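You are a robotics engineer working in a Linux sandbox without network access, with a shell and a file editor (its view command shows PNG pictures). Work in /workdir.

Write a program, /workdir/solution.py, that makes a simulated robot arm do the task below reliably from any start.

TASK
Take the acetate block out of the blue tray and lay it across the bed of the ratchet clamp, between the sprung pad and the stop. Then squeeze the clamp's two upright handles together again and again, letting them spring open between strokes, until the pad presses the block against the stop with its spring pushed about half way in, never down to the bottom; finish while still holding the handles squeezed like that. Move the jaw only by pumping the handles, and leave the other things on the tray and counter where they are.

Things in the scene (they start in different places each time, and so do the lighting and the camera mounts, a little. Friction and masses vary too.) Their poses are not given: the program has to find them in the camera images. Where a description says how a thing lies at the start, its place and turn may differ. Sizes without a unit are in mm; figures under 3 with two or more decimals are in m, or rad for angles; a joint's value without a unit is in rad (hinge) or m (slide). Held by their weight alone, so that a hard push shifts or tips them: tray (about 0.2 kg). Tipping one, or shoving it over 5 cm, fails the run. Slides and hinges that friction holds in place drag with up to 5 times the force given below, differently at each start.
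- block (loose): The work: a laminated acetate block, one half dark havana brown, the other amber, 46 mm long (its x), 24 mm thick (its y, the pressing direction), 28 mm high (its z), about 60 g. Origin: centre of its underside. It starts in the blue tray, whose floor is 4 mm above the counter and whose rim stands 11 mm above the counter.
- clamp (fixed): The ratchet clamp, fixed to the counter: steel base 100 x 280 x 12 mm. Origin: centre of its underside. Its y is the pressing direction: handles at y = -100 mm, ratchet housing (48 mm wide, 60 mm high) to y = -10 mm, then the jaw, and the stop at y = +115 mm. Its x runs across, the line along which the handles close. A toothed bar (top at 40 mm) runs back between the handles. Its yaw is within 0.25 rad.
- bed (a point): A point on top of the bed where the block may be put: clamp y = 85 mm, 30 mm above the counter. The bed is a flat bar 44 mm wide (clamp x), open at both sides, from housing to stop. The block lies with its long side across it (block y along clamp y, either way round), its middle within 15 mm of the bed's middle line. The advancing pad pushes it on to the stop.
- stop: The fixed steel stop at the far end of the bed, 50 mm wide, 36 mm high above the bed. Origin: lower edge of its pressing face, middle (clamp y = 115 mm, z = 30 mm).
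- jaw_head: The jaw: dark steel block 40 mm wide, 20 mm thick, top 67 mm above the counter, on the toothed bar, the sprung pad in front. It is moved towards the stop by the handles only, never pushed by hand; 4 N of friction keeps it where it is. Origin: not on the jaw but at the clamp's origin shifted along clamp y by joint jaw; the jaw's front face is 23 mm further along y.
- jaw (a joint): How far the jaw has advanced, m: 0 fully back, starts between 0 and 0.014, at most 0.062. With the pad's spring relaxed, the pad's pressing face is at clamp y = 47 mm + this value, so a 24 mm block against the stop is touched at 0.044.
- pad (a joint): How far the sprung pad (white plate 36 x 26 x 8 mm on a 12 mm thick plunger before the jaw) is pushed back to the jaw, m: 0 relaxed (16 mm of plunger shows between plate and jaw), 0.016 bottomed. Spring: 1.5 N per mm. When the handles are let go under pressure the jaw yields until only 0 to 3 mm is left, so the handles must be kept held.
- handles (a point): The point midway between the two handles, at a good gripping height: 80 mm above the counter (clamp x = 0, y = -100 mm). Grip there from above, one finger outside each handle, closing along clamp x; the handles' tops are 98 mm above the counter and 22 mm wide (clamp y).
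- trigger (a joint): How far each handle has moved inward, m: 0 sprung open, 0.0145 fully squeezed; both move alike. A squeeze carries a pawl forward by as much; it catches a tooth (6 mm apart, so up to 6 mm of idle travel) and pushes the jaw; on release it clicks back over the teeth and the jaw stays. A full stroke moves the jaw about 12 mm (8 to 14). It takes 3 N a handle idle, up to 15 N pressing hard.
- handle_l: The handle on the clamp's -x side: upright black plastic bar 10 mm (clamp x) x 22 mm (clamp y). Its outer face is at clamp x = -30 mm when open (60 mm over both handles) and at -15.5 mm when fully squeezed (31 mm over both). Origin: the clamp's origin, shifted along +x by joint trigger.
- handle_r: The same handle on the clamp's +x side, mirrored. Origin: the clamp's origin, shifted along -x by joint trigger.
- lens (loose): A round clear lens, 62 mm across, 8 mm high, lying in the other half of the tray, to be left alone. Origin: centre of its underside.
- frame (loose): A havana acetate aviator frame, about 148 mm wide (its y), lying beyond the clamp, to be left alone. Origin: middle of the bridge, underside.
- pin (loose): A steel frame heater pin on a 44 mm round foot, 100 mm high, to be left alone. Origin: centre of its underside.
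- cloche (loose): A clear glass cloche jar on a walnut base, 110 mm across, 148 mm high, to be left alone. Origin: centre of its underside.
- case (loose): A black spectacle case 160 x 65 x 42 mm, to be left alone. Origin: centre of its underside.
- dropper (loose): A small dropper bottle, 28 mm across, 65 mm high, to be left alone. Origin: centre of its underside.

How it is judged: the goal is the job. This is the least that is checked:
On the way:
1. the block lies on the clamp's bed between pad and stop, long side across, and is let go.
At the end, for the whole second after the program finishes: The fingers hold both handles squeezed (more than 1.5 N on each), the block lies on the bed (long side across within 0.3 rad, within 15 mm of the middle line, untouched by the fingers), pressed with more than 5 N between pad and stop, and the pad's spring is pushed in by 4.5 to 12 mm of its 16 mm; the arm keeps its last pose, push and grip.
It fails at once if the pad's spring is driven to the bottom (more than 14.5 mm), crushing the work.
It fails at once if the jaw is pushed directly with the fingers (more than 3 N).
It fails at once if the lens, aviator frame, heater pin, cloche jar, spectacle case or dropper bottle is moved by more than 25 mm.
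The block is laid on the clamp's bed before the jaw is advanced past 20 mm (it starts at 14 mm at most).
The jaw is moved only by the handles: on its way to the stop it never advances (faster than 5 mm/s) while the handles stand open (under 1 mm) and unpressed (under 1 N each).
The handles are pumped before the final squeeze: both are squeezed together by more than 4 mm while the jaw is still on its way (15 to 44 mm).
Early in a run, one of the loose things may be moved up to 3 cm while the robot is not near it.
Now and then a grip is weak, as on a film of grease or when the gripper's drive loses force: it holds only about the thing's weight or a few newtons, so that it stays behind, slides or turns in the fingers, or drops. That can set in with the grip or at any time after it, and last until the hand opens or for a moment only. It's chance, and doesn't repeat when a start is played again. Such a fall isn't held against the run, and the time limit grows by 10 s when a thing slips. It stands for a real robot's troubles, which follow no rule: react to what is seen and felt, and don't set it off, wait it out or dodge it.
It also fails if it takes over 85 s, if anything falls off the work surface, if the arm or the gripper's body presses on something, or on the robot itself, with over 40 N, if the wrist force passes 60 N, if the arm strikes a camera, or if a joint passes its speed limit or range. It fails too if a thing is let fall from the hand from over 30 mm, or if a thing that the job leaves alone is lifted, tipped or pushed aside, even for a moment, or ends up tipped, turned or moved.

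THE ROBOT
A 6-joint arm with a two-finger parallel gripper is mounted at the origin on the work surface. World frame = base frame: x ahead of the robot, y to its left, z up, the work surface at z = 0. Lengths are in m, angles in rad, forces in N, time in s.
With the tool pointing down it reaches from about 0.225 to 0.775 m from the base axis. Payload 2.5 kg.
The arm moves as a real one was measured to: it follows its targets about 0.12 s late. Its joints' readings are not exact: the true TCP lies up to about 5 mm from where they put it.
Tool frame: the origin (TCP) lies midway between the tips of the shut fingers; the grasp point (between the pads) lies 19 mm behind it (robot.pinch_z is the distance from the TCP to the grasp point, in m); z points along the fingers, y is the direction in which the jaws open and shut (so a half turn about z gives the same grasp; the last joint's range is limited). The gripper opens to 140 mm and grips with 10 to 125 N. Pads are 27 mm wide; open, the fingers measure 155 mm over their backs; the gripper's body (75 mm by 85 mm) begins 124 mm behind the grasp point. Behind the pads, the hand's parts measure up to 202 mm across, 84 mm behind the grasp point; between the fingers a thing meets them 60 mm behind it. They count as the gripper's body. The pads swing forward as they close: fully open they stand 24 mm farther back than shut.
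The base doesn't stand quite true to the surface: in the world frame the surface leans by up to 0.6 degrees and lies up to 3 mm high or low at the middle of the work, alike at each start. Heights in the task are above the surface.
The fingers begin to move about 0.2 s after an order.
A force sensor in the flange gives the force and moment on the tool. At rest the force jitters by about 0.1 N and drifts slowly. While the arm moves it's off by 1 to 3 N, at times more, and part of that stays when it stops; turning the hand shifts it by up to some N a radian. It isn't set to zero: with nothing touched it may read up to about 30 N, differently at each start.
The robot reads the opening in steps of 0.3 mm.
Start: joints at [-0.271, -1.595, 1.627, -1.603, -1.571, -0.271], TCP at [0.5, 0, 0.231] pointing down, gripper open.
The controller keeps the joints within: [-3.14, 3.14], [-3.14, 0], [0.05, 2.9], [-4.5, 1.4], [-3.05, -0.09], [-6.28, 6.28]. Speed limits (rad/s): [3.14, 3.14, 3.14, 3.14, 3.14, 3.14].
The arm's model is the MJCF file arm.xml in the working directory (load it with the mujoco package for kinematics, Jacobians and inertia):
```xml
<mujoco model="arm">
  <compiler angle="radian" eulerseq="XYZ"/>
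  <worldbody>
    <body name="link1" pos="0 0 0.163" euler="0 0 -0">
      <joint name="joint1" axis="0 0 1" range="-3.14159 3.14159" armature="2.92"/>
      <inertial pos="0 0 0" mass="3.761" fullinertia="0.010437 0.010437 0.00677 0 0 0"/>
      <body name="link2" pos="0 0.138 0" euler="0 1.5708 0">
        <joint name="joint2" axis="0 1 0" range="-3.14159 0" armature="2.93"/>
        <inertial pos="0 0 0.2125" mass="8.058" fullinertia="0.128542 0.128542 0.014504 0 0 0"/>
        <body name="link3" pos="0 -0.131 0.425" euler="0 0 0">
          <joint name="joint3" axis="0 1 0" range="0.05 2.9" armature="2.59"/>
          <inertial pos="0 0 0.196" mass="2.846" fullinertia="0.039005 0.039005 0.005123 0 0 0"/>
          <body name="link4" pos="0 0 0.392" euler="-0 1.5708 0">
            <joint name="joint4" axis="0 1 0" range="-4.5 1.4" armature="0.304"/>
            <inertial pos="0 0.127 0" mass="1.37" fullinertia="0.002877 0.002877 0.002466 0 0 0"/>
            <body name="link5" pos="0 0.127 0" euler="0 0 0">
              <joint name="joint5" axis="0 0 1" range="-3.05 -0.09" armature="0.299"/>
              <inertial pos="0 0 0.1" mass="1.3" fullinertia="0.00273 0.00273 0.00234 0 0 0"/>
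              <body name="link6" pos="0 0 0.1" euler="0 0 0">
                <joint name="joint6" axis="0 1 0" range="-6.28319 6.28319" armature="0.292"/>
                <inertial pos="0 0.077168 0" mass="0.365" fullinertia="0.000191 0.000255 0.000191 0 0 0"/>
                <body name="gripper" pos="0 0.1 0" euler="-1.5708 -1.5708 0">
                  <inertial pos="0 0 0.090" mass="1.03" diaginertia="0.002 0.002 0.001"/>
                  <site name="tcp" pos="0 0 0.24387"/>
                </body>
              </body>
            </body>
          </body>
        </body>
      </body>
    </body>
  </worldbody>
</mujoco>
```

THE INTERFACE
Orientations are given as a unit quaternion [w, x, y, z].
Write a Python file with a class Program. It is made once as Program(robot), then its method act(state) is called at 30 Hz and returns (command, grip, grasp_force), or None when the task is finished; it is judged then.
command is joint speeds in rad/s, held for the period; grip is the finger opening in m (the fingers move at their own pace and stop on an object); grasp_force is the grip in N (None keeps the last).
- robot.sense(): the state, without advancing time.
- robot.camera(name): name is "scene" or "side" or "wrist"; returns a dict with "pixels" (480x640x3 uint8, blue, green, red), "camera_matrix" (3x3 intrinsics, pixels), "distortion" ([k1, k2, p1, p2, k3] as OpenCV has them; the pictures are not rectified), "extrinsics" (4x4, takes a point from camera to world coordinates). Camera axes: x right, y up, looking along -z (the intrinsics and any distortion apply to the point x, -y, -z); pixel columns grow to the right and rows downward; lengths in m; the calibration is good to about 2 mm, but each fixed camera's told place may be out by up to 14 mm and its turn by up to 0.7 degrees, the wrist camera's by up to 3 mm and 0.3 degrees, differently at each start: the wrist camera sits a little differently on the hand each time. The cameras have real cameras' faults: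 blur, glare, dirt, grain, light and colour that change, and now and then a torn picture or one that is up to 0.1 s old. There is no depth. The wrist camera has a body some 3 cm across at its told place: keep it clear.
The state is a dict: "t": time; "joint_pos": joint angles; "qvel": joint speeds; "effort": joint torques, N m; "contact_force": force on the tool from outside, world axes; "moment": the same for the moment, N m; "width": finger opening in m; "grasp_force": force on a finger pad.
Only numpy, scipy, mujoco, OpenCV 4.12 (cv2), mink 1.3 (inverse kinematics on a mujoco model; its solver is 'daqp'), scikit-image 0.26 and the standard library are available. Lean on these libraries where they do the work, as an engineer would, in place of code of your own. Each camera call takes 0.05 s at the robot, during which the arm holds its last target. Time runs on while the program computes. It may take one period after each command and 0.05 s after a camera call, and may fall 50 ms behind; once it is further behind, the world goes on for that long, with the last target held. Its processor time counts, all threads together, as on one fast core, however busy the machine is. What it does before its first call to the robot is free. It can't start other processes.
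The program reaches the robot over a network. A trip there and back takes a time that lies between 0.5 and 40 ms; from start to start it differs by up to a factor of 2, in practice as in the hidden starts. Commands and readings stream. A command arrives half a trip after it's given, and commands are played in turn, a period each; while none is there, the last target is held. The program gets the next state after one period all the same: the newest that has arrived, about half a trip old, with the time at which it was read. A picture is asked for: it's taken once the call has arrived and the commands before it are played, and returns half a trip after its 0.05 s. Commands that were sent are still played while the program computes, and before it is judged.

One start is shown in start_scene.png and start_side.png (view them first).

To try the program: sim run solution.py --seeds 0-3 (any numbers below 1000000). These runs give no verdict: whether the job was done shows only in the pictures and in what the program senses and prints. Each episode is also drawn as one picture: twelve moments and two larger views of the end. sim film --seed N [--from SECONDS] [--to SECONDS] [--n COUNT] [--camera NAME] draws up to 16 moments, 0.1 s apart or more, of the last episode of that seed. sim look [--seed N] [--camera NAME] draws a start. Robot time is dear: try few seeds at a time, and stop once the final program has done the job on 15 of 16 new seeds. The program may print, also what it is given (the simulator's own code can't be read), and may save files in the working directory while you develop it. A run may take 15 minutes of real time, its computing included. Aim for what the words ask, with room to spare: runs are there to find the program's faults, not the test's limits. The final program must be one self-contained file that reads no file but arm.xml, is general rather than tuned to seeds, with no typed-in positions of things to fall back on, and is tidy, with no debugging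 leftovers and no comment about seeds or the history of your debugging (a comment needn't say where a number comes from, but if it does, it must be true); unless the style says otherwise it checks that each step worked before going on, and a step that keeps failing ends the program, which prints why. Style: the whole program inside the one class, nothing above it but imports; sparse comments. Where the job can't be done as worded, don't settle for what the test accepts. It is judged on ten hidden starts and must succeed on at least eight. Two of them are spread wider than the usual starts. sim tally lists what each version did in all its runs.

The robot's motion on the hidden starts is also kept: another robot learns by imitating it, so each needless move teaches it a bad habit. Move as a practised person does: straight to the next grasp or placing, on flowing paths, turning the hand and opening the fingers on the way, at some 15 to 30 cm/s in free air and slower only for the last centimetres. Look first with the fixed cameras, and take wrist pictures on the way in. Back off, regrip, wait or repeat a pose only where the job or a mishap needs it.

View /workdir/start_scene.png

View /workdir/start_side.png

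```bash
cd /workdir; ls -la; cat arm.xml; sim --help; sim run --help; sim look --help; sim film --help; nproc; python -V
```

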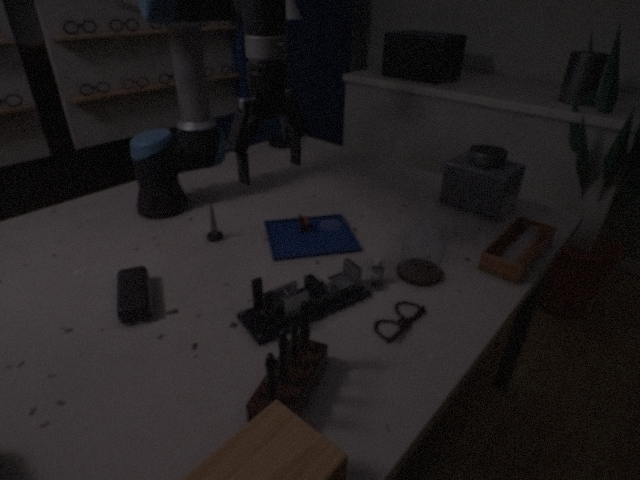

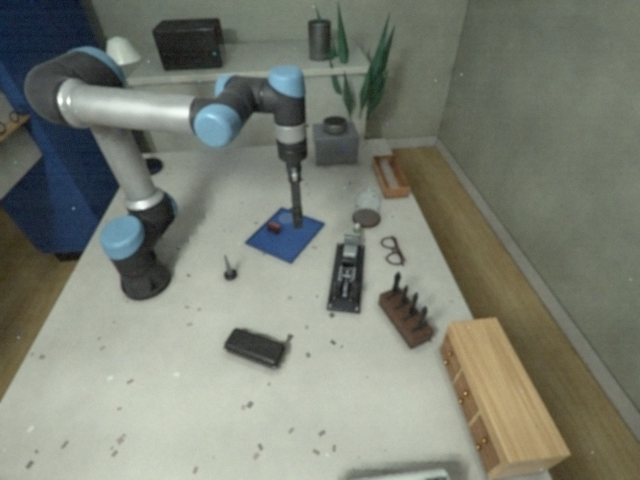

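```text
total 840
drwxr-xr-x  3 agent agent   4096 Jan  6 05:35 .
drwxr-xr-x 23 root  root    4096 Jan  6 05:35 ..
-rw-r--r--  1 agent agent   1910 Jan  1  1970 arm.xml
drwxr-xr-x  2 agent agent   4096 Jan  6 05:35 pics
-rw-r--r--  1 agent agent 443500 Jan  1  1970 start_scene.png
-rw-r--r--  1 agent agent 393508 Jan  1  1970 start_side.png
<mujoco model="arm">
  <compiler angle="radian" eulerseq="XYZ"/>
  <worldbody>
    <body name="link1" pos="0 0 0.163" euler="0 0 -0">
      <joint name="joint1" axis="0 0 1" range="-3.14159 3.14159" armature="2.92"/>
      <inertial pos="0 0 0" mass="3.761" fullinertia="0.010437 0.010437 0.00677 0 0 0"/>
      <body name="link2" pos="0 0.138 0" euler="0 1.5708 0">
        <joint name="joint2" axis="0 1 0" range="-3.14159 0" armature="2.93"/>
        <inertial pos="0 0 0.2125" mass="8.058" fullinertia="0.128542 0.128542 0.014504 0 0 0"/>
        <body name="link3" pos="0 -0.131 0.425" euler="0 0 0">
          <joint name="joint3" axis="0 1 0" range="0.05 2.9" armature="2.59"/>
          <inertial pos="0 0 0.196" mass="2.846" fullinertia="0.039005 0.039005 0.005123 0 0 0"/>
          <body name="link4" pos="0 0 0.392" euler="-0 1.5708 0">
            <joint name="joint4" axis="0 1 0" range="-4.5 1.4" armature="0.304"/>
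            <inertial pos="0 0.127 0" mass="1.37" fullinertia="0.002877 0.002877 0.002466 0 0 0"/>
            <body name="link5" pos="0 0.127 0" euler="0 0 0">
              <joint name="joint5" axis="0 0 1" range="-3.05 -0.09" armature="0.299"/>
              <inertial pos="0 0 0.1" mass="1.3" fullinertia="0.00273 0.00273 0.00234 0 0 0"/>
              <body name="link6" pos="0 0 0.1" euler="0 0 0">
                <joint name="joint6" axis="0 1 0" range="-6.28319 6.28319" armature="0.292"/>
                <inertial pos="0 0.077168 0" mass="0.365" fullinertia="0.000191 0.000255 0.000191 0 0 0"/>
                <body name="gripper" pos="0 0.1 0" euler="-1.5708 -1.5708 0">
                  <inertial pos="0 0 0.090" mass="1.03" diaginertia="0.002 0.002 0.001"/>
                  <site name="tcp" pos="0 0 0.24387"/>
                </body>
              </body>
            </body>
          </body>
        </body>
      </body>
    </body>
  </worldbody>
</mujoco>usage: sim [-h] {run,look,film,tally} ...

positional arguments:
  {run,look,film,tally}

options:
  -h, --help            show this help message and exit
usage: sim run [-h] [--seeds SEEDS] [--film] program

positional arguments:
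  program

options:
  -h, --help     show this help message and exit
  --seeds SEEDS
  --film
usage: sim look [-h] [--seed SEED] [--camera CAMERA]

options:
  -h, --help       show this help message and exit
  --seed SEED
  --camera CAMERA
usage: sim film [-h] [--seed SEED] [--from START] [--to STOP] [--n N]
                [--camera CAMERA]

options:
  -h, --help       show this help message and exit
  --seed SEED
  --from START
  --to STOP
  --n N
  --camera CAMERA
4
Python 3.13.15
```

```bash
cd /workdir; sim look --seed 1; sim look --seed 1 --camera wrist; sim look --seed 2 --camera side; ls pics; sim tally
```

```text
picture: /workdir/pics/look_1.png
picture: /workdir/pics/look_2.png
picture: /workdir/pics/look_3.png
look_1.png
look_2.png
look_3.png
no runs yet
```

View /workdir/pics/look_1.png

View /workdir/pics/look_2.png

View /workdir/pics/look_3.png

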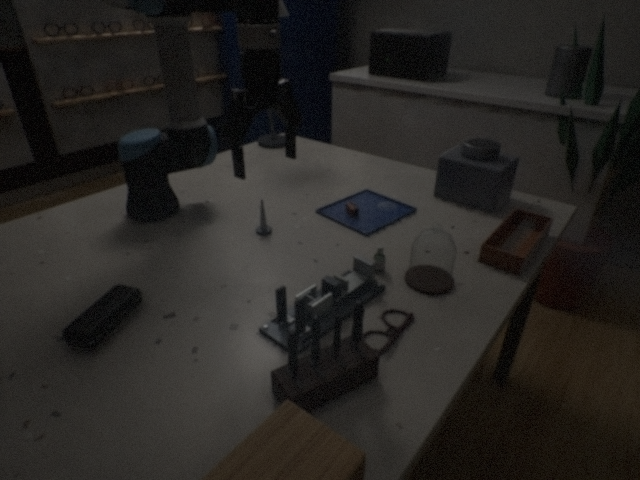

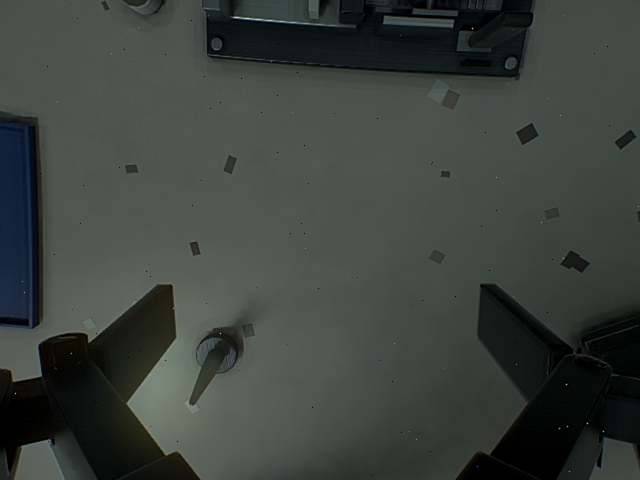

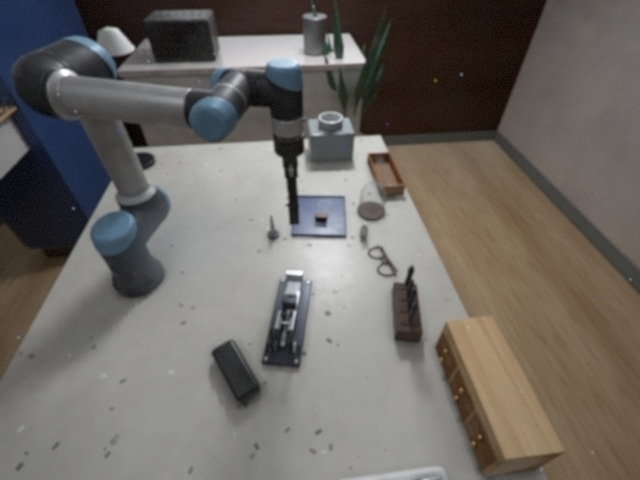

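```bash
cd /workdir; mkdir -p data dev; cat > dev/grab.py <<'E'
import numpy as np, pickle, glob, time
class Program:
    def __init__(s, robot):
        s.r=robot
        print([a for a in dir(robot) if not a.startswith('_')], robot.pinch_z)
    def act(s, st):
        d={'st':st}
        for n in ('scene','side','wrist'):
            d[n]=[s.r.camera(n) for _ in range(2)]
        k=len(glob.glob('/workdir/data/start_*.pkl'))
        pickle.dump(d,open(f'/workdir/data/start_{k:02d}.pkl','wb'))
        print(k,st, s.r.sense()['t'])
        return None
E
time sim run dev/grab.py --seeds 0-11 | cut -c1-400 | head -80; ls data pics
```

```text
seed 0: ran (1.61 s)
  peaks (forces smoothed over 0.04 s; joint_speed as a share of its limit): {'wrist_N': 0.02, 'joint_speed': 0.0}
  printed:
    ['MotionError', 'camera', 'pinch_z', 'sense'] 0.0188
    3 {'t': 0.0, 'joint_pos': array([-0.271308, -1.5945  ,  1.6272  , -1.6035  , -1.5708  , -0.271308]), 'qvel': array([ 1.00436541e-03, -4.04150752e-04, -1.68121995e-03, -1.51064142e-03,
           -1.26396764e-03,  6.45262358e-05]), 'effort': array([ 7.40506668e-02, -2.25936329e+01, -2.36984587e+01, -2.63637267e+00,
            3.93735376e-03,  2.69996732e-03]), 'contact_force': array([  5.9708356 ,  10.96271331, -18.32980467]), 'moment': array([ 0.20341276, -0.15964165, -0.02805085]), 'grasp_force': 0.0, 'width': 0.139968} 0.3083
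seed 1: ran (1.61 s)
  peaks (forces smoothed over 0.04 s; joint_speed as a share of its limit): {'wrist_N': 0.02, 'joint_speed': 0.0}
  printed:
    ['MotionError', 'camera', 'pinch_z', 'sense'] 0.0188
    1 {'t': 0.0, 'joint_pos': array([-0.271296, -1.5945  ,  1.6272  , -1.6035  , -1.5708  , -0.271296]), 'qvel': array([-0.00028294,  0.00050331, -0.00140666, -0.00081335,  0.00231822,
            0.00168882]), 'effort': array([ 7.55345185e-02, -2.26026058e+01, -2.36950721e+01, -2.63535649e+00,
            1.14987317e-02,  6.33499813e-03]), 'contact_force': array([  1.49073618, -10.81700241,  -4.73646112]), 'moment': array([-0.02282485,  0.07516309, -0.16135657]), 'grasp_force': 0.0, 'width': 0.139968} 0.3083
seed 2: ran (1.61 s)
  peaks (forces smoothed over 0.04 s; joint_speed as a share of its limit): {'wrist_N': 0.02, 'joint_speed': 0.0}
  printed:
    ['MotionError', 'camera', 'pinch_z', 'sense'] 0.0188
    0 {'t': 0.0, 'joint_pos': array([-0.271296, -1.5945  ,  1.6272  , -1.6035  , -1.5708  , -0.271296]), 'qvel': array([-5.15087652e-04, -6.58948923e-04,  1.36678402e-03, -6.42242595e-05,
            1.41620560e-03, -1.30428589e-03]), 'effort': array([ 7.40752483e-02, -2.26086374e+01, -2.36987262e+01, -2.63650908e+00,
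            4.55824432e-03, -4.96608147e-03]), 'contact_force': array([ -0.45101243,  -3.82109337, -15.82752618]), 'moment': array([ 2.72164388e-01, -2.51673767e-02, -8.86020395e-05]), 'grasp_force': 0.0, 'width': 0.139968} 0.3083
seed 3: ran (1.61 s)
  peaks (forces smoothed over 0.04 s; joint_speed as a share of its limit): {'wrist_N': 0.02, 'joint_speed': 0.0}
  printed:
    ['MotionError', 'camera', 'pinch_z', 'sense'] 0.0188
    2 {'t': 0.0, 'joint_pos': array([-0.271296, -1.5945  ,  1.6272  , -1.6035  , -1.5708  , -0.271296]), 'qvel': array([-8.21657724e-04,  1.10526770e-03,  3.86715100e-04,  3.06337765e-04,
           -7.95192593e-05, -8.67127019e-04]), 'effort': array([ 6.83481847e-02, -2.26187712e+01, -2.37002677e+01, -2.62883231e+00,
            7.78721379e-03, -1.01836853e-03]), 'contact_force': array([5.28571434, 0.23109764, 0.98651632]), 'moment': array([-0.00741252, -0.07434079,  0.01753135]), 'grasp_force': 0.0, 'width': 0.139968} 0.3083
seed 4: ran (1.61 s)
  peaks (forces smoothed over 0.04 s; joint_speed as a share of its limit): {'wrist_N': 0.02, 'joint_speed': 0.0}
  printed:
    ['MotionError', 'camera', 'pinch_z', 'sense'] 0.0188
    5 {'t': 0.0, 'joint_pos': array([-0.271296, -1.5945  ,  1.6272  , -1.6035  , -1.5708  , -0.271296]), 'qvel': array([-0.00012998,  0.00061597, -0.0003465 , -0.00156682, -0.00057097,
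            0.00050734]), 'effort': array([ 7.28819165e-02, -2.26139466e+01, -2.37002984e+01, -2.63379555e+00,
           -1.56121639e-03, -3.78154199e-03]), 'contact_force': array([-13.44113769,  -1.35374913,  -3.93378993]), 'moment': array([-0.01313195,  0.36798514, -0.0640073 ]), 'grasp_force': 0.0, 'width': 0.139968} 0.3083
seed 5: ran (1.61 s)
  peaks (forces smoothed over 0.04 s; joint_speed as a share of its limit): {'wrist_N': 0.02, 'joint_speed': 0.0}
  printed:
    ['MotionError', 'camera', 'pinch_z', 'sense'] 0.0188
    4 {'t': 0.0, 'joint_pos': array([-0.271296, -1.5945  ,  1.6272  , -1.6035  , -1.5708  , -0.271308]), 'qvel': array([ 5.79318076e-04,  2.13980303e-03, -7.24567986e-04, -2.39738181e-03,
            8.61964141e-04,  3.52570476e-05]), 'effort': array([ 7.35587524e-02, -2.26264877e+01, -2.37071520e+01, -2.63064172e+00,
           -3.39774642e-03,  3.14858212e-03]), 'contact_force': array([  2.29512664, -12.81666072,  -2.58324712]), 'moment': array([-0.88407689, -0.20641917,  0.22644317]), 'grasp_force': 0.0, 'width': 0.139968} 0.3083
seed 6: ran (1.61 s)
  peaks (forces smoothed over 0.04 s; joint_speed as a share of its limit): {'wrist_N': 0.02, 'joint_speed': 0.0}
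  printed:
    ['MotionError', 'camera', 'pinch_z', 'sense'] 0.0188
    6 {'t': 0.0, 'joint_pos': array([-0.271308, -1.5945  ,  1.6272  , -1.6035  , -1.5708  , -0.271296]), 'qvel': array([-0.00093287,  0.00178014,  0.00032013, -0.0017138 , -0.00030815,
            0.00064622]), 'effort': array([ 7.07541523e-02, -2.26146688e+01, -2.36991789e+01, -2.62738313e+00,
            1.11069052e-02,  3.02266164e-03]), 'contact_force': array([-5.51060479, 14.7515217 ,  1.59968091]), 'moment': array([ 0.39034163,  0.1888185 , -0.47617758]), 'grasp_force': 0.0, 'width': 0.139968} 0.3083
seed 7: ran (1.61 s)
  peaks (forces smoothed over 0.04 s; joint_speed as a share of its limit): {'wrist_N': 0.02, 'joint_speed': 0.0}
  printed:
    ['MotionError', 'camera', 'pinch_z', 'sense'] 0.0188
    7 {'t': 0.0, 'joint_pos': array([-0.271296, -1.5945  ,  1.6272  , -1.6035  , -1.5708  , -0.271308]), 'qvel': array([-0.00066885,  0.00024548,  0.00028135, -0.00056823,  0.00183182,
           -0.00101153]), 'effort': array([ 7.27042398e-02, -2.26069540e+01, -2.37047251e+01, -2.62085747e+00,
           -6.84860718e-04, -9.55307945e-03]), 'contact_force': array([  3.13236653, -10.32967456,   1.08277204]), 'moment': array([-0.21799958, -0.08644341, -0.13982419]), 'grasp_force': 0.0, 'width': 0.139968} 0.3083
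seed 8: ran (1.61 s)
  peaks (forces smoothed over 0.04 s; joint_speed as a share of its limit): {'wrist_N': 0.02, 'joint_speed': 0.0}
  printed:
    ['MotionError', 'camera', 'pinch_z', 'sense'] 0.0188
    8 {'t': 0.0, 'joint_pos': array([-0.271296, -1.5945  ,  1.6272  , -1.6035  , -1.5708  , -0.271296]), 'qvel': array([-0.00056994,  0.00077826,  0.00027133, -0.00071056,  0.00032564,
            0.00051867]), 'effort': array([ 7.16757625e-02, -2.26201716e+01, -2.37104197e+01, -2.62106532e+00,
           -2.40870552e-03, -2.44221985e-03]), 'contact_force': array([-0.34840999,  0.20888207,  9.46501091]), 'moment': array([0.08632883, 0.13825431, 0.00262623]), 'grasp_force': 0.0, 'width': 0.139968} 0.3083
seed 9: ran (1.61 s)
  peaks (forces smoothed over 0.04 s; joint_speed as a share of its limit): {'wrist_N': 0.02, 'joint_speed': 0.0}
  printed:
    ['MotionError', 'camera', 'pinch_z', 'sense'] 0.0188
    10 {'t': 0.0, 'joint_pos': array([-0.271296, -1.5945  ,  1.6272  , -1.6035  , -1.5708  , -0.271296]), 'qvel': array([-0.00125624, -0.00041398, -0.00036532, -0.00085287,  0.00060647,
           -0.00082538]), 'effort': array([ 6.83727722e-02, -2.26102091e+01, -2.36984714e+01, -2.63993935e+00,
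           -2.16517385e-03,  8.93437325e-03]), 'contact_force': array([-5.67011761, -3.76583474, -7.81937191]), 'moment': array([-0.07209691, -0.15637553,  0.12167192]), 'grasp_force': 0.0, 'width': 0.139968} 0.3083
seed 10: ran (1.61 s)
  peaks (forces smoothed over 0.04 s; joint_speed as a share of its limit): {'wrist_N': 0.02, 'joint_speed': 0.0}
  printed:
    ['MotionError', 'camera', 'pinch_z', 'sense'] 0.0188
    9 {'t': 0.0, 'joint_pos': array([-0.271296, -1.5945  ,  1.6272  , -1.6035  , -1.5708  , -0.271308]), 'qvel': array([ 0.00067747,  0.00072629,  0.00133838, -0.00136318,  0.00075318,
            0.00015408]), 'effort': array([ 6.85743080e-02, -2.26167607e+01, -2.37053986e+01, -2.62766601e+00,
            1.33521508e-02,  2.39069124e-04]), 'contact_force': array([ 3.93339104, 19.21311026, 11.19554989]), 'moment': array([-0.69868803,  0.34882221, -0.34124872]), 'grasp_force': 0.0, 'width': 0.139968} 0.3083
seed 11: ran (1.61 s)
  peaks (forces smoothed over 0.04 s; joint_speed as a share of its limit): {'wrist_N': 0.02, 'joint_speed': 0.0}
  printed:
data:
start_00.pkl
start_01.pkl
start_02.pkl
start_03.pkl
start_04.pkl
start_05.pkl
start_06.pkl
start_07.pkl
start_08.pkl
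start_09.pkl
start_10.pkl
start_11.pkl

pics:
look_1.png
look_2.png
look_3.png

real	0m20.498s
user	0m0.030s
sys	0m0.000s
```

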